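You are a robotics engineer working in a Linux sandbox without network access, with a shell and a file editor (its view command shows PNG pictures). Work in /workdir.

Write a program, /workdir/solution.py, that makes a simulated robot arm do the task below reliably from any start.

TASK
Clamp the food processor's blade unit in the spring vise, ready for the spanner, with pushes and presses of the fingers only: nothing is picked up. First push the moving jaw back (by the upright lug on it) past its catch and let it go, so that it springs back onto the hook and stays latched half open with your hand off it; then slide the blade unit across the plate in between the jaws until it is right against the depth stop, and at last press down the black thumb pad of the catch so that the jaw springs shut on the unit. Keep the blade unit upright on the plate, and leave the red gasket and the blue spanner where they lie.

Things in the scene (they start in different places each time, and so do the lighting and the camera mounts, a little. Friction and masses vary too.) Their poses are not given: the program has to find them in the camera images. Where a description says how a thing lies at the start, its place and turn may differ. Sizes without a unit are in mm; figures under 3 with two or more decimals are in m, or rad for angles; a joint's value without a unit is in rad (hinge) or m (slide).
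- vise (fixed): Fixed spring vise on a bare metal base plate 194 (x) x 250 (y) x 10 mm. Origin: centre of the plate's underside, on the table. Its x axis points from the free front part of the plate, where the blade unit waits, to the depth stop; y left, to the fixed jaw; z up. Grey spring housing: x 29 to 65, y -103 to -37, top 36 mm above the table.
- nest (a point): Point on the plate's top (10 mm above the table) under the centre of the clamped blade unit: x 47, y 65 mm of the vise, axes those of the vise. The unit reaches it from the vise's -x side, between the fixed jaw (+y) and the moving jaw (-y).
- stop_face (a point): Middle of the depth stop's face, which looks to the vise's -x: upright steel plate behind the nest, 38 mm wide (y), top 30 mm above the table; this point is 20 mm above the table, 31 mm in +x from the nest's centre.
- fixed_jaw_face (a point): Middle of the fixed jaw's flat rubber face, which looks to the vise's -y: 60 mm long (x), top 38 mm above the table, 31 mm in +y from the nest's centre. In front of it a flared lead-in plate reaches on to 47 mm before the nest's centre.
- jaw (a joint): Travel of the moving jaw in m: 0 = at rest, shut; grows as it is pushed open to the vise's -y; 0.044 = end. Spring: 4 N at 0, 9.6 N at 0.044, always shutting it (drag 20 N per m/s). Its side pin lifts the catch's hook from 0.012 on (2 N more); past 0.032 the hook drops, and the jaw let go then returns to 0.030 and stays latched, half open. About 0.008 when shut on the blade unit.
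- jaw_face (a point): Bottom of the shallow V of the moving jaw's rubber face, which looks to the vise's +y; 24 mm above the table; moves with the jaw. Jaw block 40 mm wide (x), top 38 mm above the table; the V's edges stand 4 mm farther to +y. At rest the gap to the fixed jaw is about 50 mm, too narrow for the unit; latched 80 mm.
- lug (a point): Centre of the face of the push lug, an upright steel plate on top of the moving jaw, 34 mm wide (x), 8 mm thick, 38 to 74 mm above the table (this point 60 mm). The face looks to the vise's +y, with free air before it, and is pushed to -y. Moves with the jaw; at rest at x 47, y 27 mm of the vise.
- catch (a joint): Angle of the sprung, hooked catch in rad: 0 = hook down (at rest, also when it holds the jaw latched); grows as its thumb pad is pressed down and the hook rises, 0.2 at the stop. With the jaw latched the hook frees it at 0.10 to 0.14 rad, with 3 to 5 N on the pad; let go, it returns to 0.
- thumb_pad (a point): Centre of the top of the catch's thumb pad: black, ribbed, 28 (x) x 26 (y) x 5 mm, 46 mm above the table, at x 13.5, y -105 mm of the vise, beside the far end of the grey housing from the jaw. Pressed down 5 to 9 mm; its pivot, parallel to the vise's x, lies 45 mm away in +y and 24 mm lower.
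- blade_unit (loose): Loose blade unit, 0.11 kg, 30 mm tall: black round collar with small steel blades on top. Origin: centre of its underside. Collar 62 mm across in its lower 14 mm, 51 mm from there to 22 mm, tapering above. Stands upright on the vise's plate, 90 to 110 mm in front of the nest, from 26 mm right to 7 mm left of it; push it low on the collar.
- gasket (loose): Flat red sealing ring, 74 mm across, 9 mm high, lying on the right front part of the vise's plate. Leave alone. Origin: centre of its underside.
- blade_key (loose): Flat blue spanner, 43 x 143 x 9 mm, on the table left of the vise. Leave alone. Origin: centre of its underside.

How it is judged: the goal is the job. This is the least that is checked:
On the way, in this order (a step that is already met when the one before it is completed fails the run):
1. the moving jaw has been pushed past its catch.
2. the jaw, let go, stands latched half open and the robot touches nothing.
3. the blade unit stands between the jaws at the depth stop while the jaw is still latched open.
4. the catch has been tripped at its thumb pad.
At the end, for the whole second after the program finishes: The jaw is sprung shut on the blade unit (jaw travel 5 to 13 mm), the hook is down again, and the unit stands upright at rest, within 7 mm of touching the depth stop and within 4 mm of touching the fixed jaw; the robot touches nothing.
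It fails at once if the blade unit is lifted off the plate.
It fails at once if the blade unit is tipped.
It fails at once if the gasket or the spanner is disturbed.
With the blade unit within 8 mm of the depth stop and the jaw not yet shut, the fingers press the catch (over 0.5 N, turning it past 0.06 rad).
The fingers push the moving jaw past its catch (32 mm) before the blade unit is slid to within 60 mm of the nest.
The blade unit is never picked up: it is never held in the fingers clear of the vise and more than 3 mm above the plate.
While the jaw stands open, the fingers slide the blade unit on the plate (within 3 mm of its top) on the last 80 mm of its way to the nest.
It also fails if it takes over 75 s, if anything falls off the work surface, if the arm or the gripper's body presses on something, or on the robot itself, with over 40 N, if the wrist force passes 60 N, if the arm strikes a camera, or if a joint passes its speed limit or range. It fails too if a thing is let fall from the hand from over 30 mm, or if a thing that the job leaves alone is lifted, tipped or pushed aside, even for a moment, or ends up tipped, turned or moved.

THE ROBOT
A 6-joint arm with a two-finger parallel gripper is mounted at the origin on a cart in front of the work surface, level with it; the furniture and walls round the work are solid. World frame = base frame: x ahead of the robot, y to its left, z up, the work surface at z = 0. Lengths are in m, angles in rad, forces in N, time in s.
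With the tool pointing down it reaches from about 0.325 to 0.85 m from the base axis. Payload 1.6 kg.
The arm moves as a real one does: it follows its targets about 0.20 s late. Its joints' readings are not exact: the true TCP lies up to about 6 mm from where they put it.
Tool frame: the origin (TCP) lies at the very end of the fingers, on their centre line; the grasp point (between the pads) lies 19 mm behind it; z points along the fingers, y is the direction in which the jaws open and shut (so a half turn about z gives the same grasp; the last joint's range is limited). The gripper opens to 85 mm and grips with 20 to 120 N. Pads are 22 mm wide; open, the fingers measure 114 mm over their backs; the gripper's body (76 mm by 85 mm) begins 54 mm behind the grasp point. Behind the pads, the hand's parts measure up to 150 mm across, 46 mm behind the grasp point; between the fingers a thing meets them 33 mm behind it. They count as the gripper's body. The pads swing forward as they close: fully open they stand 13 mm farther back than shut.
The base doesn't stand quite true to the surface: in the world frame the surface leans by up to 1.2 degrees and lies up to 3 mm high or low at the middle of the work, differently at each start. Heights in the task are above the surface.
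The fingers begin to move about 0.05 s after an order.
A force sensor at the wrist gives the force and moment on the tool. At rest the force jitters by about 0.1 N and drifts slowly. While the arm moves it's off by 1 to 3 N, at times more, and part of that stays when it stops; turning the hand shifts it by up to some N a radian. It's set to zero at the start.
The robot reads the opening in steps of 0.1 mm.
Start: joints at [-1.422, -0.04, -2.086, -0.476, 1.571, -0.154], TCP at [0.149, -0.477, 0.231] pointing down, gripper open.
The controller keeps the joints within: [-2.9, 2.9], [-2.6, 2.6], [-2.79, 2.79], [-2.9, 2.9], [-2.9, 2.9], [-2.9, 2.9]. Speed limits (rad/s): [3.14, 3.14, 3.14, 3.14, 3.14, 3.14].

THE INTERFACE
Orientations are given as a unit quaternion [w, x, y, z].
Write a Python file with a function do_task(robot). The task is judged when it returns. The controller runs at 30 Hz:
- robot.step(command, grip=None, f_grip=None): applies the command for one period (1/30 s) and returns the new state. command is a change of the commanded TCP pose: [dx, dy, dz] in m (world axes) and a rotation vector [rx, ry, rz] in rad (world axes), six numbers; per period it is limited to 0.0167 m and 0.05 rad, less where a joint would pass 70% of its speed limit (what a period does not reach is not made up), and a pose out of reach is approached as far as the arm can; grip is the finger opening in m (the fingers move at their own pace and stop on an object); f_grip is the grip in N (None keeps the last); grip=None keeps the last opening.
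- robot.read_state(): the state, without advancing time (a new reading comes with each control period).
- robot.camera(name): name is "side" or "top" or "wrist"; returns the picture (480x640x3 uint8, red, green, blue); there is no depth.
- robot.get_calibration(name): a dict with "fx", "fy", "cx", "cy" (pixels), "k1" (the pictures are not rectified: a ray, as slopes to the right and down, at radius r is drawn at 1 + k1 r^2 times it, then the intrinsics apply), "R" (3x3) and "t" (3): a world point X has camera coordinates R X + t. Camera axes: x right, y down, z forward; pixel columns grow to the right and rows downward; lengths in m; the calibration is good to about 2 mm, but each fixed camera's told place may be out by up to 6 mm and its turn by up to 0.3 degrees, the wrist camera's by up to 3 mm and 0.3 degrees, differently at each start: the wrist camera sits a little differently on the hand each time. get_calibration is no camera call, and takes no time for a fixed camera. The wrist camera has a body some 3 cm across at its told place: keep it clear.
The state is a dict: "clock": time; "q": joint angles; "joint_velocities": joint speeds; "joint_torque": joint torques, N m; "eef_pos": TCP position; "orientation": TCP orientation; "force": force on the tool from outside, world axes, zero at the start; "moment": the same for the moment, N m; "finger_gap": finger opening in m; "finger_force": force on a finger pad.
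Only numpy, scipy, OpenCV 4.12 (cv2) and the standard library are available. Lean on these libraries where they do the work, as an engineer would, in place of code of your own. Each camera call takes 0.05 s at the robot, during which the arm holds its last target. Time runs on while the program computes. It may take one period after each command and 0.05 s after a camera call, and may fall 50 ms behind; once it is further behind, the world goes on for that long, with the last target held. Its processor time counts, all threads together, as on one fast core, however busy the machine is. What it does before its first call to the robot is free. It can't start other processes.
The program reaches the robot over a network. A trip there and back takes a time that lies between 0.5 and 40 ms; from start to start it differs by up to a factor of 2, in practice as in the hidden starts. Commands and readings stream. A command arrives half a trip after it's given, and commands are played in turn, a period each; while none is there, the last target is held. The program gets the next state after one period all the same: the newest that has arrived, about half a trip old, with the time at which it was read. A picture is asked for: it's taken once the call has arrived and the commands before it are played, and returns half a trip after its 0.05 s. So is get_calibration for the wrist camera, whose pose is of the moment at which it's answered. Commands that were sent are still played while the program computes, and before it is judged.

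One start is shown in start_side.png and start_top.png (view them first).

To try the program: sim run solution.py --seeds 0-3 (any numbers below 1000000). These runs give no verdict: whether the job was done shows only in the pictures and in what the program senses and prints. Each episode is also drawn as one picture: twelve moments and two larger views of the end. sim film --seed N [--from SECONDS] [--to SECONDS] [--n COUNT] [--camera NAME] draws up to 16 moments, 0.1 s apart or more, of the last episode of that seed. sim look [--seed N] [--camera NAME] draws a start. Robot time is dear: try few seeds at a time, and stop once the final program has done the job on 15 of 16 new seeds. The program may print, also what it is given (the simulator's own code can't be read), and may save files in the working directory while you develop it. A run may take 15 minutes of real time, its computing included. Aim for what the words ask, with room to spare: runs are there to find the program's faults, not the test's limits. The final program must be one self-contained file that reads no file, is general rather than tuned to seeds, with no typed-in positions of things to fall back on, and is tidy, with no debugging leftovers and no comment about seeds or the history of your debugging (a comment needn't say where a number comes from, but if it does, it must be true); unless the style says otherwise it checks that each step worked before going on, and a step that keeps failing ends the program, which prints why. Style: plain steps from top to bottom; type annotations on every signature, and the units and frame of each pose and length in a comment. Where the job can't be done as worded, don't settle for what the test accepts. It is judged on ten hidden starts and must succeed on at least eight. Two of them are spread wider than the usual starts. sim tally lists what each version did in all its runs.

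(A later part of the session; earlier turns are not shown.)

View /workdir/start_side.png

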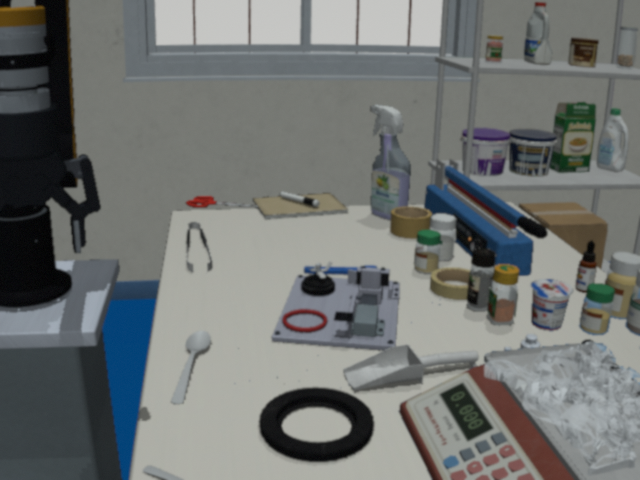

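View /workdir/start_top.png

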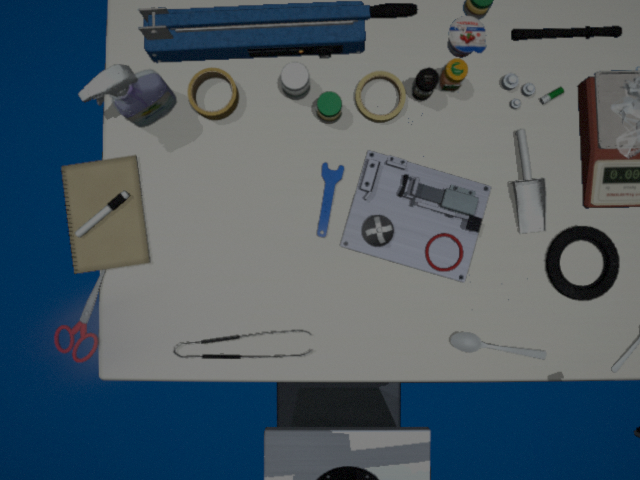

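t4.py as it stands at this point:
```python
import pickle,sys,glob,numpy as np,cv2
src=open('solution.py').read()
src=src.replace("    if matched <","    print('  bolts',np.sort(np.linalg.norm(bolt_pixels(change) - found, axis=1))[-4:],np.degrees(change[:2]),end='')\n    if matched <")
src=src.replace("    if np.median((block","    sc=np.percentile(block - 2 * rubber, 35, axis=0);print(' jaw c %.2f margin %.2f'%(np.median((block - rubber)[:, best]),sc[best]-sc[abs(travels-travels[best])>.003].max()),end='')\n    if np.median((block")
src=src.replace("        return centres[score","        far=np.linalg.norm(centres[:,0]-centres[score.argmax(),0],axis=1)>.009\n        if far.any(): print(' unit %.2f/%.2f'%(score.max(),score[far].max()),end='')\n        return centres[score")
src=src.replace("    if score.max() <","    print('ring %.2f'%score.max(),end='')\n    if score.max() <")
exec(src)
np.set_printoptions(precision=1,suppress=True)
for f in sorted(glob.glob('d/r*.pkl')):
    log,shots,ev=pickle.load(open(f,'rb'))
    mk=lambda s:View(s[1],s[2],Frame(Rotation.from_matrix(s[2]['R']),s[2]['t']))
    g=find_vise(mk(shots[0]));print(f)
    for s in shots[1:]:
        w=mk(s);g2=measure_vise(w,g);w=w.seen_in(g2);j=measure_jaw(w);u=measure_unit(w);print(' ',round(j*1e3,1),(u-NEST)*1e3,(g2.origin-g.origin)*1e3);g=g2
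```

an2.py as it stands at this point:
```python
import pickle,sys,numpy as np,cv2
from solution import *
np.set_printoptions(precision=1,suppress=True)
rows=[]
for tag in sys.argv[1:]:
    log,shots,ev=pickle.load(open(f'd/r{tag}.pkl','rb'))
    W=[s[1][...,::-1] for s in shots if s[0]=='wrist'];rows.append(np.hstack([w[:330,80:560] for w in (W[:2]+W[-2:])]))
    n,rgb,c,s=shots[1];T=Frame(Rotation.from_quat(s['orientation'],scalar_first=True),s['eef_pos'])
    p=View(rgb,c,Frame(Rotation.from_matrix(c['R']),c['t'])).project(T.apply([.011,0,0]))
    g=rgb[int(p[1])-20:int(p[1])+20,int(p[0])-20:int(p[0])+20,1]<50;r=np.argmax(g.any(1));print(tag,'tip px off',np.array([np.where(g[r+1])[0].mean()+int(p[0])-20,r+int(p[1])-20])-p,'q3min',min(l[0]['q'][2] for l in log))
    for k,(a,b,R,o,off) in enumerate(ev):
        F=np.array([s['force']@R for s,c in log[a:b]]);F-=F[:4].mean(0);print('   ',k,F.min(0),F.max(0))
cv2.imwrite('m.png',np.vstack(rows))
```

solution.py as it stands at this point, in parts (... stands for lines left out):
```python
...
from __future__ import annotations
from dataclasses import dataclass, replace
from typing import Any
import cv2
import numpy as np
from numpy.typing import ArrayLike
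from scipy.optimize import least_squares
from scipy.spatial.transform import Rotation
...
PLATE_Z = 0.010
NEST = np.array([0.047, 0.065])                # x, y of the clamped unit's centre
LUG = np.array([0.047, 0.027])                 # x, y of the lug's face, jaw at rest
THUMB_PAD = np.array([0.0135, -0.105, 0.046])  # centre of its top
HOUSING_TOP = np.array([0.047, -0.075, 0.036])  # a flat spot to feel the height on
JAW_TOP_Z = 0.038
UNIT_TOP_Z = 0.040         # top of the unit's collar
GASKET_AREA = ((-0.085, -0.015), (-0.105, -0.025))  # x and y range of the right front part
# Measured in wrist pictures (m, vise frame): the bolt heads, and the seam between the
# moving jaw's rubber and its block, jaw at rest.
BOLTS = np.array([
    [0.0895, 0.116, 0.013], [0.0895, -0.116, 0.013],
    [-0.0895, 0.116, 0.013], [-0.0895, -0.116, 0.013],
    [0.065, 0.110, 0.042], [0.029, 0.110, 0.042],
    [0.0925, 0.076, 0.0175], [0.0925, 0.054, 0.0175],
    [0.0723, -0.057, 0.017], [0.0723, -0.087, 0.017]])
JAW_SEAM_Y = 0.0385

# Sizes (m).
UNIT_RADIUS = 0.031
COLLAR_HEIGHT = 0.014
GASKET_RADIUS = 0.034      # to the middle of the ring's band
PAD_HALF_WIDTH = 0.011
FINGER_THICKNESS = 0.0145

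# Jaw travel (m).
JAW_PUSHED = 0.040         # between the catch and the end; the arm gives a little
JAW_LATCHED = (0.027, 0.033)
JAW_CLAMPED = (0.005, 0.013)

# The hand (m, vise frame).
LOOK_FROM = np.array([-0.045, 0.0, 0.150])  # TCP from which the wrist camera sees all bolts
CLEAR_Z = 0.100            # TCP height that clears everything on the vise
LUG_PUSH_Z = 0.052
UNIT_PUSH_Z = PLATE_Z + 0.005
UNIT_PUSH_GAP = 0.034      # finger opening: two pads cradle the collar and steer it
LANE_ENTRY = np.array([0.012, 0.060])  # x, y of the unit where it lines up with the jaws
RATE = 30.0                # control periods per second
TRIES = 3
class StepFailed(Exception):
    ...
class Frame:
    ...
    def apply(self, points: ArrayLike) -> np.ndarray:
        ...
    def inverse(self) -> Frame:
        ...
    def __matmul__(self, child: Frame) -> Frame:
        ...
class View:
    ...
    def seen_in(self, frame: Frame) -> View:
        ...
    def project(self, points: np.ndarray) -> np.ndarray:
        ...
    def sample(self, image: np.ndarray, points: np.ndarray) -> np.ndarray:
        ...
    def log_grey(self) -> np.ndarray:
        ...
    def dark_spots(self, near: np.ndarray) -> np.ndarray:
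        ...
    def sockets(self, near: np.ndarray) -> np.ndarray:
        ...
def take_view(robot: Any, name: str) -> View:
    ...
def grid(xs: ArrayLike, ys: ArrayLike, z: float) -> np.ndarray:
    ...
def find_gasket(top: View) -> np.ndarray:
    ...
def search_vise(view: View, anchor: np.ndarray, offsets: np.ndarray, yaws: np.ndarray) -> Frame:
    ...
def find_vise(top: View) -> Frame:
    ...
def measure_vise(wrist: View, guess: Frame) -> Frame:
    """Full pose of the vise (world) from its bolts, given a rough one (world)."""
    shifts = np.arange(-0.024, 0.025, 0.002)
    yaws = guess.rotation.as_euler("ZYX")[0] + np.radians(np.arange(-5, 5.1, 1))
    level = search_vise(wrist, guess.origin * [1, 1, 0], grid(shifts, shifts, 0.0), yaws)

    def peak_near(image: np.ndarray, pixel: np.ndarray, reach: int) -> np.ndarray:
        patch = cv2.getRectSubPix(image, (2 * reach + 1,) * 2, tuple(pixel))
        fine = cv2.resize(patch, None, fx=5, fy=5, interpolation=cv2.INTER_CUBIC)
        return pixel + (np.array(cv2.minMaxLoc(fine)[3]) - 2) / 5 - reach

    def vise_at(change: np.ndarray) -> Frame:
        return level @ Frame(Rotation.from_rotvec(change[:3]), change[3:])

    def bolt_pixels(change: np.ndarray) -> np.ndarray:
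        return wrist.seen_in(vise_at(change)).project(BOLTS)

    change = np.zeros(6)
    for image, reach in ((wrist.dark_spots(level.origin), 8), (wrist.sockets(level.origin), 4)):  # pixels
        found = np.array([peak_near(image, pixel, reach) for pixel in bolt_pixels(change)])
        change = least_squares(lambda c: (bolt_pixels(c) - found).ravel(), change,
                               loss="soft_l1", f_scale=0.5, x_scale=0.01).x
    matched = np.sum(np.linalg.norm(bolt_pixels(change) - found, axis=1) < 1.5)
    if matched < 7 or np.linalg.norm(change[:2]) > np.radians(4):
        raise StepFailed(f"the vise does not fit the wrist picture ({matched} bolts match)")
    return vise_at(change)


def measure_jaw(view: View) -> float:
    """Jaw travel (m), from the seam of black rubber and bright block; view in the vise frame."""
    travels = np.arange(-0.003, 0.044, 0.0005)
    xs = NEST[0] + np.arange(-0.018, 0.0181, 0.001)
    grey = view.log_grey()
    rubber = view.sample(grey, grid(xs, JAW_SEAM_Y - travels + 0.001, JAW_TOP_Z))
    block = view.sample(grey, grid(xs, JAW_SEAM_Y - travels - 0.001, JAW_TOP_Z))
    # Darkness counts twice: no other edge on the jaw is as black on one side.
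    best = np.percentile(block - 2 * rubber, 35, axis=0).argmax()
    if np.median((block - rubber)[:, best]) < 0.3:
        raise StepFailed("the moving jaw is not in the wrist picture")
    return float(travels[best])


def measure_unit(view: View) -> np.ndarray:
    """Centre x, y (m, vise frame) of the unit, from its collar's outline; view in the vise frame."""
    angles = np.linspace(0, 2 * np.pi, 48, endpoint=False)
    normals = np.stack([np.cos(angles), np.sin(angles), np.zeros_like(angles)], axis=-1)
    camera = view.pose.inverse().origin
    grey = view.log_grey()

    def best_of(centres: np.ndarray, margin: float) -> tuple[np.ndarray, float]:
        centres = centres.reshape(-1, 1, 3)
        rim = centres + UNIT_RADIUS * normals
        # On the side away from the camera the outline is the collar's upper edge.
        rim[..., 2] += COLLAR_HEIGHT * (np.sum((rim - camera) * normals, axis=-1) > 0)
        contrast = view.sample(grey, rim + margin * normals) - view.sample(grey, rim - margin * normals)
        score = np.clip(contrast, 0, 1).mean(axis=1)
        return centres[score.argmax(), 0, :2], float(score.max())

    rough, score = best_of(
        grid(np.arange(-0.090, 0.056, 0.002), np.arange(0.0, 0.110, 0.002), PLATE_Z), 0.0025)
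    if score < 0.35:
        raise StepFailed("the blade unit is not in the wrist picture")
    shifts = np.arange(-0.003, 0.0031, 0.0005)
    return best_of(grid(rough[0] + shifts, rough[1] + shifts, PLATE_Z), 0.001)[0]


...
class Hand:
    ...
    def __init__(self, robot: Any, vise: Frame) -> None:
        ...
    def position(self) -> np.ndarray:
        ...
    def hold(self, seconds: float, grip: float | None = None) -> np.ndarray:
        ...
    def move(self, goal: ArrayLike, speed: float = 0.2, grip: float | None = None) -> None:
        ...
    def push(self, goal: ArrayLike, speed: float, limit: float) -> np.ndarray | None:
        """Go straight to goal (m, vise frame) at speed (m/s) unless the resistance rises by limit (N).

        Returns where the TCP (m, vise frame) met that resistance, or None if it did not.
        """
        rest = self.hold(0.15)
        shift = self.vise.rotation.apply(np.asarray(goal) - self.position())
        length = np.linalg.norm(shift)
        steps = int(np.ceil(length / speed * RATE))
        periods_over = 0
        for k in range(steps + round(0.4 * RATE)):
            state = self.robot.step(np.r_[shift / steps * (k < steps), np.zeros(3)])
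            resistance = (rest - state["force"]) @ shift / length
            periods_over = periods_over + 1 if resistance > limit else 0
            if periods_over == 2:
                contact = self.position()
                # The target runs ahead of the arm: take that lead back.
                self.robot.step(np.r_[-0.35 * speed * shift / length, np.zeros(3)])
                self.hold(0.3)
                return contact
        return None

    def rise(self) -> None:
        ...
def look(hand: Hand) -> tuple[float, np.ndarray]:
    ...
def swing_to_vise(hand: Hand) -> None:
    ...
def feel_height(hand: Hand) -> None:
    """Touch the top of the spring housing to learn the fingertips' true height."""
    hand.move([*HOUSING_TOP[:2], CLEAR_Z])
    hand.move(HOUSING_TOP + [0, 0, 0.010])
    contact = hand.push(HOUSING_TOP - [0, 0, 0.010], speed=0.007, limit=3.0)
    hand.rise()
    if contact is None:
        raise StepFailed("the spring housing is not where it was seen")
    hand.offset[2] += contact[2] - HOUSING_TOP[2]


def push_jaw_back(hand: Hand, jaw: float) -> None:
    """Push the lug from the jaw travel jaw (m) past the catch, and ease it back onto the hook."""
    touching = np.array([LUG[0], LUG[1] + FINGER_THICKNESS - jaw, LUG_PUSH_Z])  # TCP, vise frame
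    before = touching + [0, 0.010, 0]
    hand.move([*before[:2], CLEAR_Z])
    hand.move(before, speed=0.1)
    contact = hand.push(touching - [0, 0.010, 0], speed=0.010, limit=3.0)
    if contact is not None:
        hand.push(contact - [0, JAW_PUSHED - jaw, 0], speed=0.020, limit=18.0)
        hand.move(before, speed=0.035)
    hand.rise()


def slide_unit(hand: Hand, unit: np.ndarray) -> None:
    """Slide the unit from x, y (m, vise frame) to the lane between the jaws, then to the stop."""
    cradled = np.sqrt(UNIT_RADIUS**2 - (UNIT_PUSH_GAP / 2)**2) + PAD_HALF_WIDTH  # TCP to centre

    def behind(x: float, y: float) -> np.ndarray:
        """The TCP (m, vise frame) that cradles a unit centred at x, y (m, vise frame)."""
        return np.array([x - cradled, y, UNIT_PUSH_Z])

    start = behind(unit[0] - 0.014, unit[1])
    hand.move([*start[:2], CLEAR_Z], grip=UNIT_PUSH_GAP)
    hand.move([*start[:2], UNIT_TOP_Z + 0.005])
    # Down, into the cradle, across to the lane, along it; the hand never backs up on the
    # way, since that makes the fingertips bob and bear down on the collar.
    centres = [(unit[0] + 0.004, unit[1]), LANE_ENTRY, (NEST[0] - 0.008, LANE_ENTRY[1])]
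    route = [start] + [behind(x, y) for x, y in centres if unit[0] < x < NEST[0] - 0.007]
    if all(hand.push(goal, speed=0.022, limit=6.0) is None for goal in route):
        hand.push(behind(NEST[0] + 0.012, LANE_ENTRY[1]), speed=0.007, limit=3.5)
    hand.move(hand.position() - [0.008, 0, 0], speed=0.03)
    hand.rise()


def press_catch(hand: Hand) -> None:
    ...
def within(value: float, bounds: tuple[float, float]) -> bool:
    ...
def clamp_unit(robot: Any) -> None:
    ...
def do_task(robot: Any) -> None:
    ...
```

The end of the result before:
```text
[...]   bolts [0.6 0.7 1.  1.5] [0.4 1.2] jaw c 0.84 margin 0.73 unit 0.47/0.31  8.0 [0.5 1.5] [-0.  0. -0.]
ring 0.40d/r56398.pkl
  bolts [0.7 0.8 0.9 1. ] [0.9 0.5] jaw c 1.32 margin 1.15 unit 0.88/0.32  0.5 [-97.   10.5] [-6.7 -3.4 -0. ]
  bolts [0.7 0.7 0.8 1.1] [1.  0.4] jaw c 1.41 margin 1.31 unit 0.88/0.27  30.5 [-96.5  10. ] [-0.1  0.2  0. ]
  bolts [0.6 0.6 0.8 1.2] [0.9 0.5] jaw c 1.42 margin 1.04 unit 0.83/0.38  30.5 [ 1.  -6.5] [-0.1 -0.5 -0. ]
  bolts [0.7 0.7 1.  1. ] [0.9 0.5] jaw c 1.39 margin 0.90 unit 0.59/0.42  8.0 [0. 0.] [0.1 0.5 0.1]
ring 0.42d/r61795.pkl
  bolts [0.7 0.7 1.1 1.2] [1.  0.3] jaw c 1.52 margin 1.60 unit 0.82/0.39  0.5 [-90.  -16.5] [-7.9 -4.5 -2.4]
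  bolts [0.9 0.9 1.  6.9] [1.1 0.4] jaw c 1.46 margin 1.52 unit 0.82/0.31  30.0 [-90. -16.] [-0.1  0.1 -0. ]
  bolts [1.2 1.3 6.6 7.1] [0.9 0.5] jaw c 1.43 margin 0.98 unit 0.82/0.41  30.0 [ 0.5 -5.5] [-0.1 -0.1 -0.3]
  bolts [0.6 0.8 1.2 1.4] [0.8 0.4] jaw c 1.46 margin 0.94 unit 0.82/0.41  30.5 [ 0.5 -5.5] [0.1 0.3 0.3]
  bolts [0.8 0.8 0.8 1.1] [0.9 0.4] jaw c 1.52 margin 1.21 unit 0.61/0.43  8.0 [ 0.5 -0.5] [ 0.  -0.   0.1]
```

```bash
cd /workdir; python3 - <<'E'
s=open('solution.py').read()
a=s.index("BOLTS = np");b=s.index("JAW_SEAM_Y =")
s=s[:a]+'''BOLTS = np.array([
    [0.0897, 0.116, 0.014], [0.0897, -0.116, 0.014],
    [-0.0897, 0.116, 0.014], [-0.0897, -0.116, 0.014],
    [0.065, 0.110, 0.043], [0.029, 0.110, 0.043],
    [0.0925, 0.0765, 0.019], [0.0925, 0.0545, 0.019],
    [0.0723, -0.0573, 0.019], [0.0723, -0.0873, 0.019]])
'''+s[b:]
s=s.replace("the bolt heads, and the seam between the\n# moving","the tops of the bolts, and the seam between\n# the moving")
s=s.replace('''    change = np.zeros(6)
    for image, reach in ((wrist.dark_spots(level.origin), 8), (wrist.sockets(level.origin), 4)):  # pixels
''','''    heads = wrist.dark_spots(level.origin)
    sockets = wrist.sockets(level.origin) + 0.05 * heads
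    change = np.zeros(6)  # rotation vector (rad) and shift (m) from the level pose
    for image, reach in ((heads, 8), (sockets, 4)):  # reach in pixels
''')
s=s.replace("axis=1) < 1.5)","axis=1) < 2.0)").replace("if score < 0.35","if score < 0.25").replace("[:, best]) < 0.3:","[:, best]) < 0.2:")
s=s.replace("JAW_PUSHED = 0.040         # between the catch and the end; the arm gives a little","JAW_PUSHED = 0.041         # between the catch and the end; the arm gives some 3 mm of it")
s=s.replace('''speed=0.010, limit=3.0)
    if contact is not None:
        hand.push(contact - [0, JAW_PUSHED - jaw, 0], speed=0.020, limit=18.0)
        hand.move(before, speed=0.035)
    hand.rise()
''','''speed=0.010, limit=2.3)
    if contact is not None:
        hand.push(contact - [0, JAW_PUSHED - jaw, 0], speed=0.020, limit=18.0)
    hand.move(before, speed=0.035)
    hand.rise()
    if contact is not None:
        hand.offset[1] += np.clip(contact[1] - touching[1], -0.005, 0.005)
''')
s=s.replace('''    """Push the lug from the jaw travel jaw (m) past the catch, and ease it back onto the hook."""''','''    """Push the lug from the jaw travel jaw (m) past the catch, and ease it back onto the hook.

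    Where the lug is met also tells the fingers' true place along the vise's y.
    """''')
s=s.replace("NEST[0] + 0.012, LANE","NEST[0] + 0.016, LANE")
s=s.replace("                self.hold(0.3)\n","                self.hold(0.4)\n")
s=s.replace("HOUSING_TOP + [0, 0, 0.010]","HOUSING_TOP + [0, 0, 0.012]")
open('solution.py','w').write(s)
E
python3 t4.py; cat solution.py tail.py > dev.py; sim run dev.py --seeds 12,19,29,33
```

```text
ring 0.40d/r50322.pkl
  bolts [0.3 0.4 0.5 0.7] [0.4 1.2] jaw c 0.77 margin 0.69 unit 0.83/0.25  0.5 [-104.5  -11.5] [ 1.2 -9.5 -2.7]
  bolts [0.3 0.3 0.3 0.5] [0.4 1.2] jaw c 0.76 margin 0.49 unit 0.81/0.24  30.5 [-105.   -11.5] [-0.1  0.1  0. ]
  bolts [0.4 0.4 0.4 0.5] [0.5 1.2] jaw c 0.82 margin 0.51 unit 0.60/0.29  30.5 [ 1. -1.] [ 0. -0.  0.]
  bolts [0.4 0.4 0.5 0.7] [0.4 1.3] jaw c 0.77 margin 0.69 unit 0.50/0.30  7.5 [0.5 2. ] [-0. -0.  0.]
ring 0.40d/r56398.pkl
  bolts [0.3 0.4 0.4 0.4] [1.  0.5] jaw c 1.39 margin 1.27 unit 0.87/0.29  0.5 [-97.5  11. ] [-6.7 -3.4 -1.5]
  bolts [0.4 0.4 0.5 0.5] [1.  0.6] jaw c 1.42 margin 1.31 unit 0.87/0.28  30.5 [-97.   10.5] [-0.1  0.1  0.1]
  bolts [0.4 0.5 0.5 0.5] [0.9 0.6] jaw c 1.42 margin 0.99 unit 0.83/0.40  30.5 [ 1. -6.] [-0.1 -0.5 -0.1]
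  bolts [0.3 0.3 0.4 0.4] [0.9 0.5] jaw c 1.27 margin 0.89 unit 0.60/0.42  7.5 [0. 0.] [0.1 0.5 0. ]
ring 0.42d/r61795.pkl
  bolts [0.4 0.5 0.5 0.5] [1.  0.4] jaw c 1.53 margin 1.60 unit 0.84/0.37  0.5 [-90.  -16.5] [-8.  -4.5 -3.9]
  bolts [0.5 0.5 0.6 6.5] [1.  0.4] jaw c 1.43 margin 1.48 unit 0.83/0.34  30.0 [-90. -16.] [-0.1  0.1 -0.2]
  bolts [0.5 0.5 0.5 6.8] [0.9 0.4] jaw c 1.40 margin 0.92 unit 0.82/0.42  30.0 [ 0.5 -5.5] [-0.  -0.  -0.1]
  bolts [0.4 0.5 0.6 0.6] [0.9 0.4] jaw c 1.39 margin 0.94 unit 0.82/0.42  30.0 [ 0.5 -5.5] [0.1 0.1 0.2]
  bolts [0.3 0.4 0.5 0.6] [0.9 0.4] jaw c 1.53 margin 1.07 unit 0.61/0.45  8.0 [0.5 1. ] [ 0.  0. -0.]
seed 12: ran (45.63 s, 0.57 s of it while the program computed)
  peaks (forces smoothed over 0.04 s; joint_speed as a share of its limit): {'wrist_N': 21.06, 'joint_speed': 0.31}
  printed:
    seen: jaw 0.5 mm open, unit [-104.  -18.] mm from the nest
      push t=9.4 [ 47. -75.  26.] -> [ 47.4 -75.4  38. ] [ 47.3 -75.5  38. ]
      push t=14.5 [47. 31. 52.] -> [46.4 39.5 51.8] [46.5 38.2 51.8]
      push t=17.1 [46.4 -1.  51.8] -> None [47.2  1.9 51.8]
    seen: jaw 30.5 mm open, unit [-104.  -18.] mm from the nest
      push t=24.9 [-107.9   47.    15. ] -> None [-108.5   47.1   14.8]
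      push t=26.3 [-89.9  47.   15. ] -> None [-90.1  47.4  14.9]
      push t=29.9 [-24.9  60.   15. ] -> None [-25.   59.8  15. ]
      push t=31.7 [ 2.1 60.  15. ] -> None [ 1.9 60.  15. ]
      push t=34.0 [26.1 60.  15. ] -> [12.  60.2 14.7] [12.1 60.2 14.5]
    seen: jaw 30.5 mm open, unit [ 1.5 -6. ] mm from the nest
      push t=41.5 [  13.5 -105.    37. ] -> None [  14.  -106.7   37.7]
    seen: jaw 8.0 mm open, unit [0.  1.5] mm from the nest
    done: the blade unit is clamped
    tag 26112
seed 19: ran (44.18 s, 0.6 s of it while the program computed)
  peaks (forces smoothed over 0.04 s; joint_speed as a share of its limit): {'wrist_N': 20.13, 'joint_speed': 0.25}
  printed:
    seen: jaw 1.0 mm open, unit [-85.5 -10.5] mm from the nest
      push t=9.1 [ 47. -75.  26.] -> [ 47.3 -75.6  38.7] [ 47.3 -75.6  38.7]
      push t=14.1 [47.  30.5 52. ] -> [46.8 39.5 51.8] [46.7 39.5 51.9]
      push t=16.6 [46.8 -0.5 51.8] -> None [47.   3.6 51.9]
    seen: jaw 31.0 mm open, unit [-85.  -10.5] mm from the nest
      push t=24.4 [-88.9  54.5  15. ] -> None [-89.6  54.5  14.6]
      push t=25.8 [-70.9  54.5  15. ] -> None [-70.9  54.4  15. ]
      push t=28.4 [-24.9  60.   15. ] -> None [-25.  60.  15.]
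      push t=30.2 [ 2.1 60.  15. ] -> None [ 2. 60. 15.]
      push t=32.5 [26.1 60.  15. ] -> [12.7 60.1 14.7] [12.8 60.2 14.6]
    seen: jaw 31.0 mm open, unit [ 1. -5.] mm from the nest
      push t=40.1 [  13.5 -105.    37. ] -> None [  14.3 -107.5   38. ]
    seen: jaw 7.5 mm open, unit [0.5 1.5] mm from the nest
    done: the blade unit is clamped
    tag 55226
seed 29: ran (46.51 s, 0.57 s of it while the program computed)
  peaks (forces smoothed over 0.04 s; joint_speed as a share of its limit): {'wrist_N': 16.92, 'joint_speed': 0.24}
  printed:
    seen: jaw 0.5 mm open, unit [-108.  -25.] mm from the nest
      push t=9.7 [ 47. -75.  26.] -> [ 47.4 -75.4  37.9] [ 47.4 -75.4  37.8]
      push t=14.9 [47. 31. 52.] -> [46.1 39.9 52. ] [46.2 38.6 51.9]
      push t=17.4 [46.1 -0.6 52. ] -> None [47.  3. 52.]
    seen: jaw 30.5 mm open, unit [-108.5  -25. ] mm from the nest
      push t=25.2 [-112.4   40.    15. ] -> None [-112.7   39.9   14.8]
      push t=26.6 [-94.4  40.   15. ] -> None [-94.7  40.7  15. ]
      push t=30.5 [-24.9  60.   15. ] -> None [-24.8  59.5  15.1]
      push t=32.2 [ 2.1 60.  15. ] -> None [ 1.9 60.  15. ]
      push t=34.9 [26.1 60.  15. ] -> [14.5 60.3 14.7] [14.6 60.4 14.5]
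    seen: jaw 30.5 mm open, unit [ 1. -5.] mm from the nest
      push t=42.4 [  13.5 -105.    37. ] -> None [  14.5 -106.5   38. ]
    seen: jaw 7.0 mm open, unit [0. 2.] mm from the nest
    done: the blade unit is clamped
    tag 44805
seed 33: ran (44.12 s, 0.54 s of it while the program computed)
  peaks (forces smoothed over 0.04 s; joint_speed as a share of its limit): {'wrist_N': 19.92, 'joint_speed': 0.27}
  printed:
    seen: jaw 0.5 mm open, unit [-91.5 -23.5] mm from the nest
      push t=9.1 [ 47. -75.  26.] -> [ 47.5 -75.1  39.6] [ 47.5 -75.1  39.6]
      push t=14.1 [47. 31. 52.] -> [46.6 40.5 51.7] [46.6 39.1 51.7]
      push t=16.6 [46.6  0.  51.7] -> None [47.2  3.  51.7]
    seen: jaw 30.5 mm open, unit [-91.5 -23.5] mm from the nest
      push t=24.4 [-95.4  41.5  15. ] -> None [-95.6  41.8  14.9]
      push t=25.7 [-77.4  41.5  15. ] -> None [-77.8  42.   14.9]
      push t=28.8 [-24.9  60.   15. ] -> None [-25.   59.7  15. ]
      push t=30.6 [ 2.1 60.  15. ] -> None [ 1.9 60.2 15. ]
      push t=32.5 [26.1 60.  15. ] -> [10.  60.1 14.7] [10.1 60.1 14.5]
    seen: jaw 30.5 mm open, unit [ 1. -7.] mm from the nest
      push t=40.0 [  13.5 -105.    37. ] -> None [  14.2 -107.1   38.1]
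    seen: jaw 7.5 mm open, unit [0.5 2. ] mm from the nest
    done: the blade unit is clamped
    tag 62233
seed 12 drawn, picture: /workdir/pics/film_10_12.png
seed 19 drawn, picture: /workdir/pics/film_10_19.png
seed 29 drawn, picture: /workdir/pics/film_10_29.png
seed 33 drawn, picture: /workdir/pics/film_10_33.png
4 run
```

```bash
cd /workdir; python3 an2.py 26112 55226 44805 62233; python3 t4.py | grep -A4 -E "26112|55226|44805|62233"; sim film --seed 29 --from 24 --to 35 --n 6 --camera wrist
```

View /workdir/m.png

```bash
cd /workdir; cat solution.py | sed -n '1,70p;215,400p'
```

```text
26112 tip px off [1.6 5.3] q3min -2.6809657717856687
    0 [-13.1  -0.8  -0.3] [ 0.5  0.4 17.8]
    1 [-0.7 -0.2 -1.2] [1.5 4.9 0.7]
    2 [-4.9 -0.2 -0.9] [0.2 7.6 6.9]
    3 [-0.3 -0.3 -0.7] [0.8 0.7 0.3]
    4 [-1.2 -0.8 -0.5] [0.4 0.7 0.6]
    5 [-1.  -1.2 -0.4] [0.4 0.1 1.1]
    6 [-0.8 -0.2 -0.6] [0.1 1.2 1.3]
    7 [-7.4 -1.7 -0.3] [0.3 0.4 5.5]
    8 [-6.8 -8.6 -0.4] [ 0.4  0.5 13. ]
55226 tip px off [-1.4  7.2] q3min -2.3243690199728477
    0 [-13.5  -0.4  -0.3] [ 0.2  0.2 16.1]
    1 [-0.5 -0.5 -2.4] [2.5 4.2 0.1]
    2 [-4.6 -1.2 -0.1] [0.4 9.3 4.6]
    3 [-0.3 -0.5 -1.1] [0.7 0.6 0.7]
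    4 [-1.  -0.5 -0.4] [0.6 0.6 0.7]
    5 [-0.4 -0.4 -0.6] [0.8 0.8 0.5]
    6 [-0.6 -0.4 -0.7] [0.8 0.7 0.3]
    7 [-7.  -0.9 -0.4] [0.3 0.5 4.4]
    8 [-8.  -8.  -0.3] [ 0.3  0.6 13.9]
44805 tip px off [2.6 9.3] q3min -2.2604811840029826
    0 [-11.1  -2.1  -0.7] [ 0.2  0.5 13.5]
    1 [-2.3 -0.4 -1.7] [1.4 4.5 0.4]
    2 [-0.6 -0.3 -1.6] [3.  7.  4.2]
    3 [-0.3 -0.5 -0.6] [0.8 0.7 0.6]
    4 [-0.7 -0.7 -0.4] [0.4 0.4 0.7]
    5 [-1.  -1.  -0.7] [0.6 0.3 0.5]
    6 [-0.5 -0.2 -0.6] [0.4 0.7 0.7]
    7 [-6.1 -2.4 -0.5] [0.3 0.4 3.5]
    8 [-6.  -8.9 -0.3] [ 0.5  0.3 11.9]
62233 tip px off [ 2.6 -0.7] q3min -2.5745321539478514
    0 [-12.7  -0.3  -0.4] [ 0.3  0.8 16.4]
    1 [-0.4 -0.4 -1.3] [1.  4.2 0.5]
    2 [-6.  -0.3 -0.9] [0.7 7.8 4.8]
    3 [-0.7 -0.5 -0.6] [0.7 0.6 0.6]
    4 [-0.6 -0.5 -0.9] [0.4 0.3 0.2]
    5 [-0.9 -1.3 -0.8] [0.6 0.1 0.8]
    6 [-0.8 -0.7 -0.1] [0.6 0.5 0.8]
    7 [-7.  -0.7 -0.4] [0.1 0.5 4.2]
    8 [-6.1 -9.3 -0.3] [ 0.9  0.4 11.5]
ring 0.39d/r26112.pkl
  bolts [0.4 0.4 0.5 0.5] [-0.1 -0.4] jaw c 1.49 margin 1.41 unit 0.89/0.37  0.5 [-104.  -18.] [-0.5 -5.9 -2.1]
  bolts [0.4 0.4 0.6 0.8] [-0.2 -0.5] jaw c 1.57 margin 1.34 unit 0.90/0.30  30.5 [-104.  -18.] [-0.1 -0.4  0.2]
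  bolts [0.4 0.4 0.5 0.8] [-0.1 -0.5] jaw c 1.62 margin 1.33 unit 0.90/0.36  30.5 [ 1.5 -6. ] [ 0. -0. -0.]
  bolts [0.5 0.5 0.7 1. ] [-0.3 -0.4] jaw c 1.57 margin 1.51 unit 0.60/0.43  8.0 [0.  1.5] [0.  0.3 0. ]
ring 0.37d/r44805.pkl
  bolts [0.3 0.3 0.5 0.8] [-0.9  0. ] jaw c 1.33 margin 1.34 unit 0.88/0.34  0.5 [-108.  -25.] [ 3.6 -4.  -4.1]
  bolts [0.3 0.4 0.4 0.7] [-1. -0.] jaw c 1.38 margin 1.05 unit 0.87/0.28  30.5 [-108.5  -25. ] [-0.1 -0.3 -0. ]
  bolts [0.3 0.3 0.4 0.7] [-0.9  0. ] jaw c 1.40 margin 1.08 unit 0.87/0.36  30.5 [ 1. -5.] [0.  0.  0.1]
  bolts [0.3 0.3 0.4 0.7] [-0.8  0.1] jaw c 1.25 margin 1.13 unit 0.62/0.43  7.0 [0. 2.] [-0.1  0.5 -0.1]
--
ring 0.38d/r55226.pkl
  bolts [0.6 0.7 0.7 0.8] [ 0.8 -0.4] jaw c 1.10 margin 0.95 unit 0.70/0.28  1.0 [-85.5 -10.5] [-4.  -9.9 -3.9]
  bolts [0.4 0.6 0.7 1. ] [ 0.8 -0.4] jaw c 1.10 margin 0.40 unit 0.73/0.25  31.0 [-85.  -10.5] [ 0.   0.1 -0.2]
  bolts [0.5 0.6 0.8 0.8] [ 0.7 -0.3] jaw c 1.09 margin 0.45 unit 0.83/0.34  31.0 [ 1. -5.] [-0.  -0.3  0. ]
  bolts [0.4 0.5 0.6 0.8] [ 0.8 -0.3] jaw c 1.18 margin 0.97 unit 0.63/0.42  7.5 [0.5 1.5] [0.  0.3 0.3]
--
ring 0.43d/r62233.pkl
  bolts [0.3 0.3 0.5 0.7] [-0.2  1. ] jaw c 1.27 margin 1.42 unit 0.87/0.38  0.5 [-91.5 -23.5] [ 2.5 -4.9 -4. ]
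  bolts [0.2 0.3 0.4 0.8] [-0.2  1.1] jaw c 1.26 margin 1.18 unit 0.88/0.28  30.5 [-91.5 -23.5] [-0.1  0.  -0. ]
  bolts [0.3 0.4 0.4 0.9] [-0.2  1.1] jaw c 1.27 margin 1.12 unit 0.84/0.37  30.5 [ 1. -7.] [-0.   0.1 -0.1]
  bolts [0.3 0.3 0.4 1. ] [-0.3  1.1] jaw c 1.26 margin 1.07 unit 0.59/0.45  7.5 [0.5 2. ] [ 0.  -0.  -0.1]
picture: /workdir/pics/part_4_29.png
```

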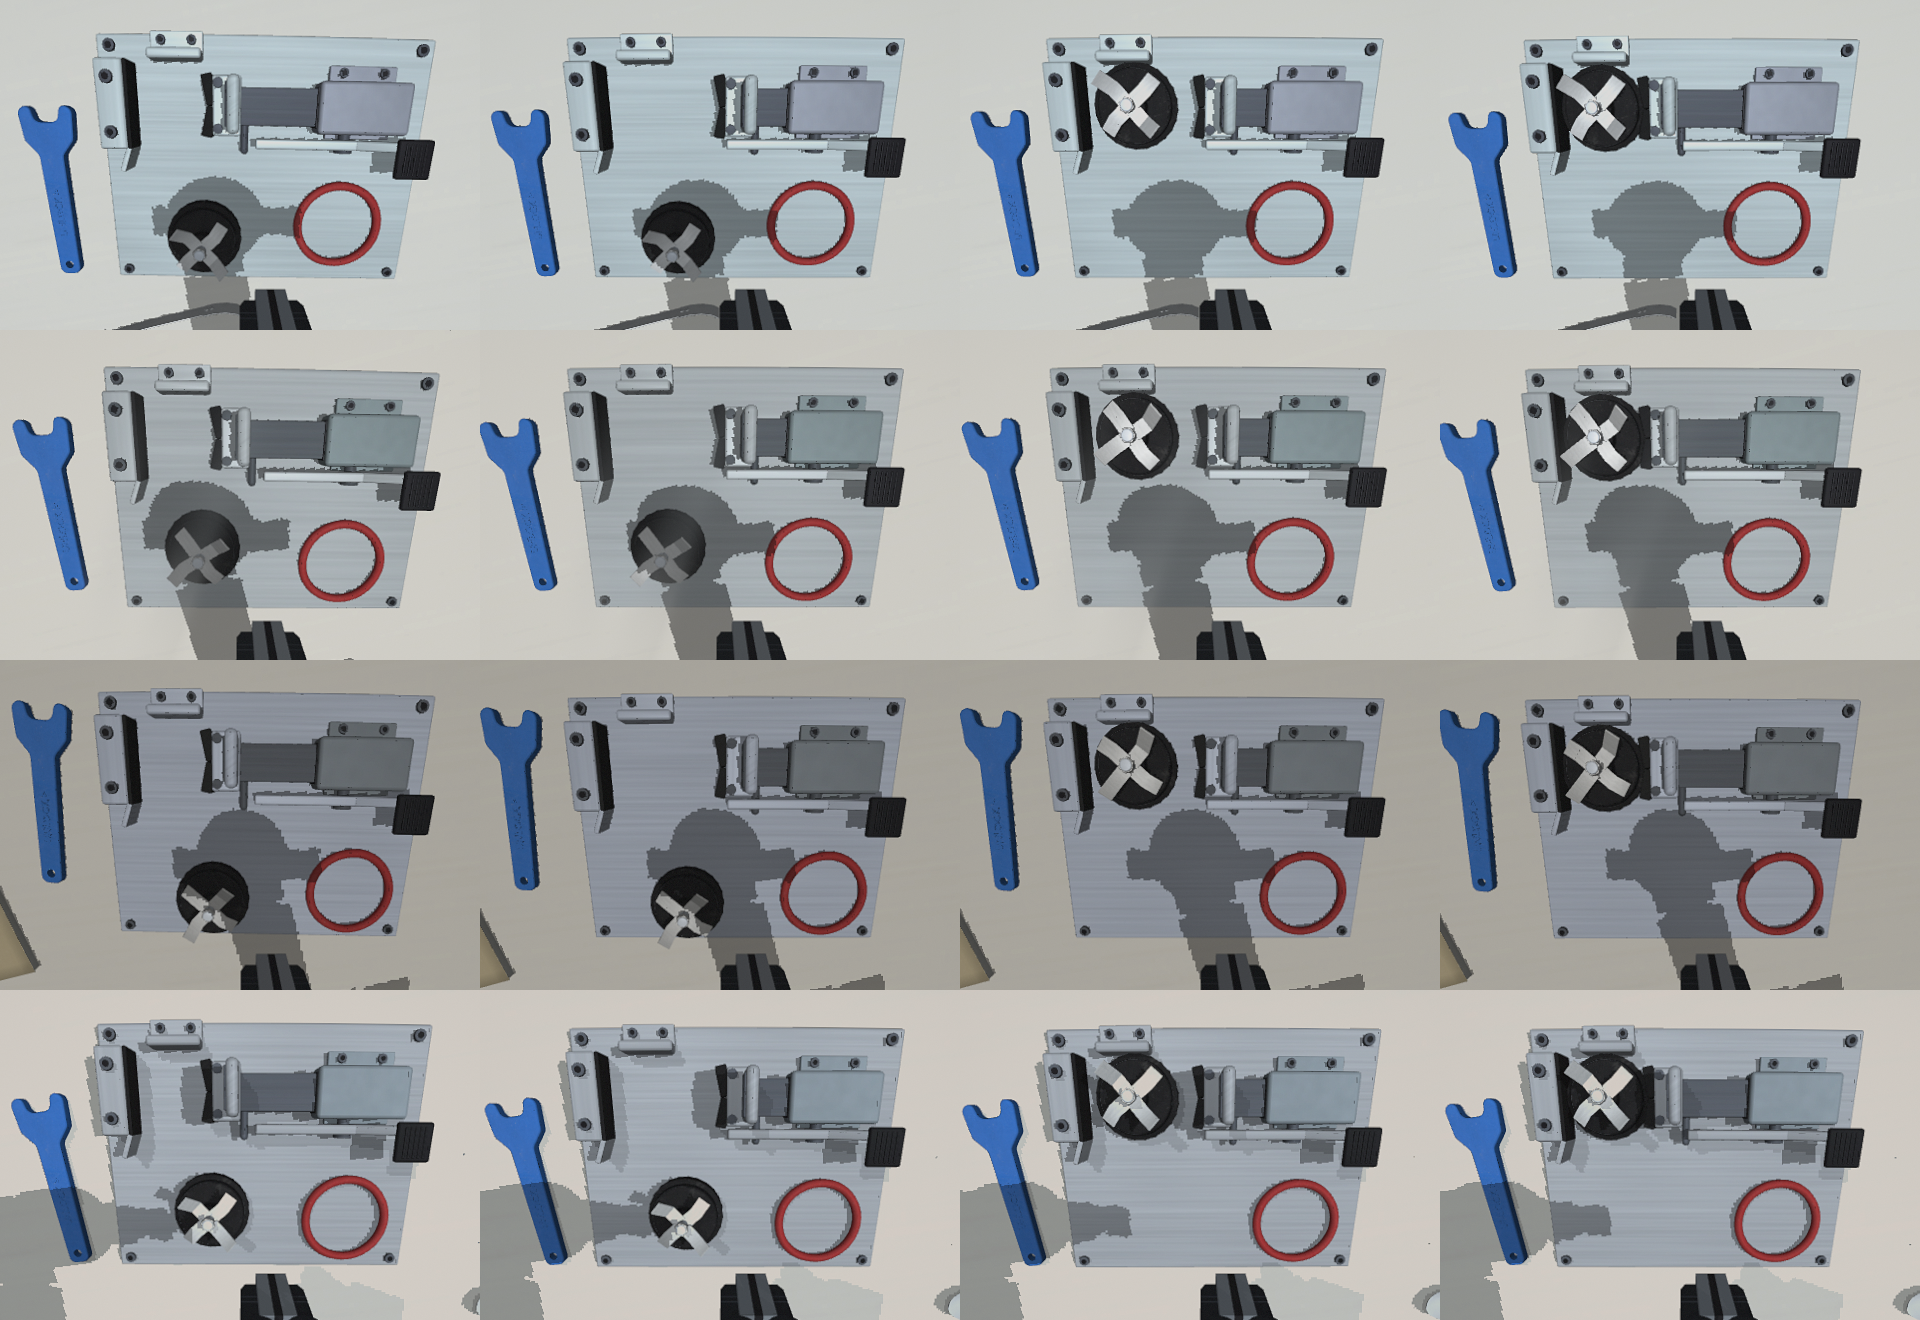

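```text
"""Clamp the blade unit in the spring vise with pushes and presses of the fingers.

The top camera finds the vise roughly; the wrist camera measures it by its bolt heads and
checks the jaw and the unit after every step. Pushes are guarded by the wrist force.

Units: m, rad, N, s. Frames: "world" is the robot's base frame; "vise" has its origin under
the plate's centre, x towards the depth stop, y towards the fixed jaw, z up.
"""
from __future__ import annotations

from dataclasses import dataclass, replace
from typing import Any

import cv2
import numpy as np
from numpy.typing import ArrayLike
from scipy.optimize import least_squares
from scipy.spatial.transform import Rotation

# The vise (m, vise frame).
PLATE_Z = 0.010
NEST = np.array([0.047, 0.065])                # x, y of the clamped unit's centre
LUG = np.array([0.047, 0.027])                 # x, y of the lug's face, jaw at rest
THUMB_PAD = np.array([0.0135, -0.105, 0.046])  # centre of its top
HOUSING_TOP = np.array([0.047, -0.075, 0.036])  # a flat spot to feel the height on
JAW_TOP_Z = 0.038
UNIT_TOP_Z = 0.040         # top of the unit's collar
GASKET_AREA = ((-0.085, -0.015), (-0.105, -0.025))  # x and y range of the right front part
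# Measured in wrist pictures (m, vise frame): the tops of the bolts, and the seam between
# the moving jaw's rubber and its block, jaw at rest.
BOLTS = np.array([
    [0.0897, 0.116, 0.014], [0.0897, -0.116, 0.014],
    [-0.0897, 0.116, 0.014], [-0.0897, -0.116, 0.014],
    [0.065, 0.110, 0.043], [0.029, 0.110, 0.043],
    [0.0925, 0.0765, 0.019], [0.0925, 0.0545, 0.019],
    [0.0723, -0.0573, 0.019], [0.0723, -0.0873, 0.019]])
JAW_SEAM_Y = 0.0385

# Sizes (m).
UNIT_RADIUS = 0.031
COLLAR_HEIGHT = 0.014
GASKET_RADIUS = 0.034      # to the middle of the ring's band
PAD_HALF_WIDTH = 0.011
FINGER_THICKNESS = 0.0145

# Jaw travel (m).
JAW_PUSHED = 0.041         # between the catch and the end; the arm gives some 3 mm of it
JAW_LATCHED = (0.027, 0.033)
JAW_CLAMPED = (0.005, 0.013)

# The hand (m, vise frame).
LOOK_FROM = np.array([-0.045, 0.0, 0.150])  # TCP from which the wrist camera sees all bolts
CLEAR_Z = 0.100            # TCP height that clears everything on the vise
LUG_PUSH_Z = 0.052
UNIT_PUSH_Z = PLATE_Z + 0.005
UNIT_PUSH_GAP = 0.034      # finger opening: two pads cradle the collar and steer it
LANE_ENTRY = np.array([0.012, 0.060])  # x, y of the unit where it lines up with the jaws

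RATE = 30.0                # control periods per second
TRIES = 3


class StepFailed(Exception):
    """A step did not work; the message says why."""


@dataclass(frozen=True)
class Frame:
    """Pose of a child frame in a parent frame (origin in m)."""

    xs = NEST[0] + np.arange(-0.018, 0.0181, 0.001)
    grey = view.log_grey()
    rubber = view.sample(grey, grid(xs, JAW_SEAM_Y - travels + 0.001, JAW_TOP_Z))
    block = view.sample(grey, grid(xs, JAW_SEAM_Y - travels - 0.001, JAW_TOP_Z))
    # Darkness counts twice: no other edge on the jaw is as black on one side.
    best = np.percentile(block - 2 * rubber, 35, axis=0).argmax()
    if np.median((block - rubber)[:, best]) < 0.2:
        raise StepFailed("the moving jaw is not in the wrist picture")
    return float(travels[best])


def measure_unit(view: View) -> np.ndarray:
    """Centre x, y (m, vise frame) of the unit, from its collar's outline; view in the vise frame."""
    angles = np.linspace(0, 2 * np.pi, 48, endpoint=False)
    normals = np.stack([np.cos(angles), np.sin(angles), np.zeros_like(angles)], axis=-1)
    camera = view.pose.inverse().origin
    grey = view.log_grey()

    def best_of(centres: np.ndarray, margin: float) -> tuple[np.ndarray, float]:
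        centres = centres.reshape(-1, 1, 3)
        rim = centres + UNIT_RADIUS * normals
        # On the side away from the camera the outline is the collar's upper edge.
        rim[..., 2] += COLLAR_HEIGHT * (np.sum((rim - camera) * normals, axis=-1) > 0)
        contrast = view.sample(grey, rim + margin * normals) - view.sample(grey, rim - margin * normals)
        score = np.clip(contrast, 0, 1).mean(axis=1)
        return centres[score.argmax(), 0, :2], float(score.max())

    rough, score = best_of(
        grid(np.arange(-0.090, 0.056, 0.002), np.arange(0.0, 0.110, 0.002), PLATE_Z), 0.0025)
    if score < 0.25:
        raise StepFailed("the blade unit is not in the wrist picture")
    shifts = np.arange(-0.003, 0.0031, 0.0005)
    return best_of(grid(rough[0] + shifts, rough[1] + shifts, PLATE_Z), 0.001)[0]


# ---------------------------------------------------------------- moving

class Hand:
    """Moves the TCP in the vise frame, fingers down, the camera towards the depth stop."""

    def __init__(self, robot: Any, vise: Frame) -> None:
        self.robot = robot
        self.vise = vise  # pose of the vise in the world
        self.offset = np.zeros(3)  # TCP reading less its true place, as felt (m, vise frame)

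    def position(self) -> np.ndarray:
        """The TCP (m, vise frame)."""
        return self.vise.inverse().apply(self.robot.read_state()["eef_pos"]) - self.offset

    def hold(self, seconds: float, grip: float | None = None) -> np.ndarray:
        """Stand still, with the finger opening grip (m); returns the force then (N, world)."""
        states = [self.robot.step(np.zeros(6), grip) for _ in range(round(seconds * RATE))]
        return np.mean([state["force"] for state in states[-4:]], axis=0)

    def move(self, goal: ArrayLike, speed: float = 0.2, grip: float | None = None) -> None:
        """Go straight through free air to goal (m, vise frame) at a mean speed (m/s)."""
        shift = self.vise.rotation.apply(np.asarray(goal) - self.position())
        now = Rotation.from_quat(self.robot.read_state()["orientation"], scalar_first=True)
        turn = (self.vise.rotation * Rotation.from_euler("x", np.pi) * now.inv()).as_rotvec()
        seconds = max(np.linalg.norm(shift) / speed, np.linalg.norm(turn) / 0.6, 0.4)
        progress = (1 - np.cos(np.linspace(0, np.pi, round(seconds * RATE) + 1))) / 2
        for share in np.diff(progress):
            self.robot.step(np.r_[shift, turn] * share, grip)
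        self.hold(0.45)

    def push(self, goal: ArrayLike, speed: float, limit: float) -> np.ndarray | None:
        """Go straight to goal (m, vise frame) at speed (m/s) unless the resistance rises by limit (N).

        Returns where the TCP (m, vise frame) met that resistance, or None if it did not.
        """
        rest = self.hold(0.15)
        shift = self.vise.rotation.apply(np.asarray(goal) - self.position())
        length = np.linalg.norm(shift)
        steps = int(np.ceil(length / speed * RATE))
        periods_over = 0
        for k in range(steps + round(0.4 * RATE)):
            state = self.robot.step(np.r_[shift / steps * (k < steps), np.zeros(3)])
            resistance = (rest - state["force"]) @ shift / length
            periods_over = periods_over + 1 if resistance > limit else 0
            if periods_over == 2:
                contact = self.position()
                # The target runs ahead of the arm: take that lead back.
                self.robot.step(np.r_[-0.35 * speed * shift / length, np.zeros(3)])
                self.hold(0.4)
                return contact
        return None

    def rise(self) -> None:
        """Go straight up until clear of the vise."""
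        self.move([*self.position()[:2], CLEAR_Z])


# ---------------------------------------------------------------- the steps

def look(hand: Hand) -> tuple[float, np.ndarray]:
    """Measure the vise anew from above; returns jaw travel and unit x, y (m, vise frame)."""
    for sidestep in (0.0, 0.012, -0.012):  # m, to shift the hand's shadow
        hand.move(LOOK_FROM + [sidestep, 0, 0], grip=0.0)
        hand.hold(0.2)
        wrist = take_view(hand.robot, "wrist")
        try:
            hand.vise = measure_vise(wrist, hand.vise)
            view = wrist.seen_in(hand.vise)
            jaw, unit = measure_jaw(view), measure_unit(view)
        except StepFailed as error:
            failure = error
        else:
            print(f"seen: jaw {jaw * 1000:.1f} mm open, unit {np.round((unit - NEST) * 1000, 1)} mm from the nest")
            return jaw, unit
    raise failure


def swing_to_vise(hand: Hand) -> None:
    """Carry the hand halfway round the base to the vise, at its present height."""
    here = hand.robot.read_state()["eef_pos"]
    halfway = (here[:2] + hand.vise.origin[:2]) / 2
    halfway *= np.linalg.norm(here[:2]) / np.linalg.norm(halfway)
    hand.move(hand.vise.inverse().apply([*halfway, here[2]]), speed=0.25, grip=0.0)


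def feel_height(hand: Hand) -> None:
    """Touch the top of the spring housing to learn the fingertips' true height."""
    hand.move([*HOUSING_TOP[:2], CLEAR_Z])
    hand.move(HOUSING_TOP + [0, 0, 0.012])
    contact = hand.push(HOUSING_TOP - [0, 0, 0.010], speed=0.007, limit=3.0)
    hand.rise()
    if contact is None:
        raise StepFailed("the spring housing is not where it was seen")
    hand.offset[2] += contact[2] - HOUSING_TOP[2]


def push_jaw_back(hand: Hand, jaw: float) -> None:
    """Push the lug from the jaw travel jaw (m) past the catch, and ease it back onto the hook.

    Where the lug is met also tells the fingers' true place along the vise's y.
    """
    touching = np.array([LUG[0], LUG[1] + FINGER_THICKNESS - jaw, LUG_PUSH_Z])  # TCP, vise frame
    before = touching + [0, 0.010, 0]
    hand.move([*before[:2], CLEAR_Z])
    hand.move(before, speed=0.1)
    contact = hand.push(touching - [0, 0.010, 0], speed=0.010, limit=2.3)
    if contact is not None:
        hand.push(contact - [0, JAW_PUSHED - jaw, 0], speed=0.020, limit=18.0)
    hand.move(before, speed=0.035)
    hand.rise()
    if contact is not None:
        hand.offset[1] += np.clip(contact[1] - touching[1], -0.005, 0.005)


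def slide_unit(hand: Hand, unit: np.ndarray) -> None:
    """Slide the unit from x, y (m, vise frame) to the lane between the jaws, then to the stop."""
    cradled = np.sqrt(UNIT_RADIUS**2 - (UNIT_PUSH_GAP / 2)**2) + PAD_HALF_WIDTH  # TCP to centre

    def behind(x: float, y: float) -> np.ndarray:
        """The TCP (m, vise frame) that cradles a unit centred at x, y (m, vise frame)."""
        return np.array([x - cradled, y, UNIT_PUSH_Z])

    start = behind(unit[0] - 0.014, unit[1])
    hand.move([*start[:2], CLEAR_Z], grip=UNIT_PUSH_GAP)
    hand.move([*start[:2], UNIT_TOP_Z + 0.005])
    # Down, into the cradle, across to the lane, along it; the hand never backs up on the
    # way, since that makes the fingertips bob and bear down on the collar.
    centres = [(unit[0] + 0.004, unit[1]), LANE_ENTRY, (NEST[0] - 0.008, LANE_ENTRY[1])]
    route = [start] + [behind(x, y) for x, y in centres if unit[0] < x < NEST[0] - 0.007]
    if all(hand.push(goal, speed=0.022, limit=6.0) is None for goal in route):
        hand.push(behind(NEST[0] + 0.016, LANE_ENTRY[1]), speed=0.007, limit=3.5)
    hand.move(hand.position() - [0.008, 0, 0], speed=0.03)
    hand.rise()


def press_catch(hand: Hand) -> None:
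    """Press the thumb pad down to its stop and let it go."""
    hand.move([*THUMB_PAD[:2], CLEAR_Z])
    hand.move(THUMB_PAD + [0, 0, 0.006])
    hand.push(THUMB_PAD - [0, 0, 0.009], speed=0.008, limit=14.0)
    hand.hold(0.4)
    hand.rise()


def within(value: float, bounds: tuple[float, float]) -> bool:
    return bounds[0] <= value <= bounds[1]


def clamp_unit(robot: Any) -> None:
    # 1. Find the vise, the jaw and the unit, and feel the height of the fingertips.
    hand = Hand(robot, find_vise(take_view(robot, "top")))
```

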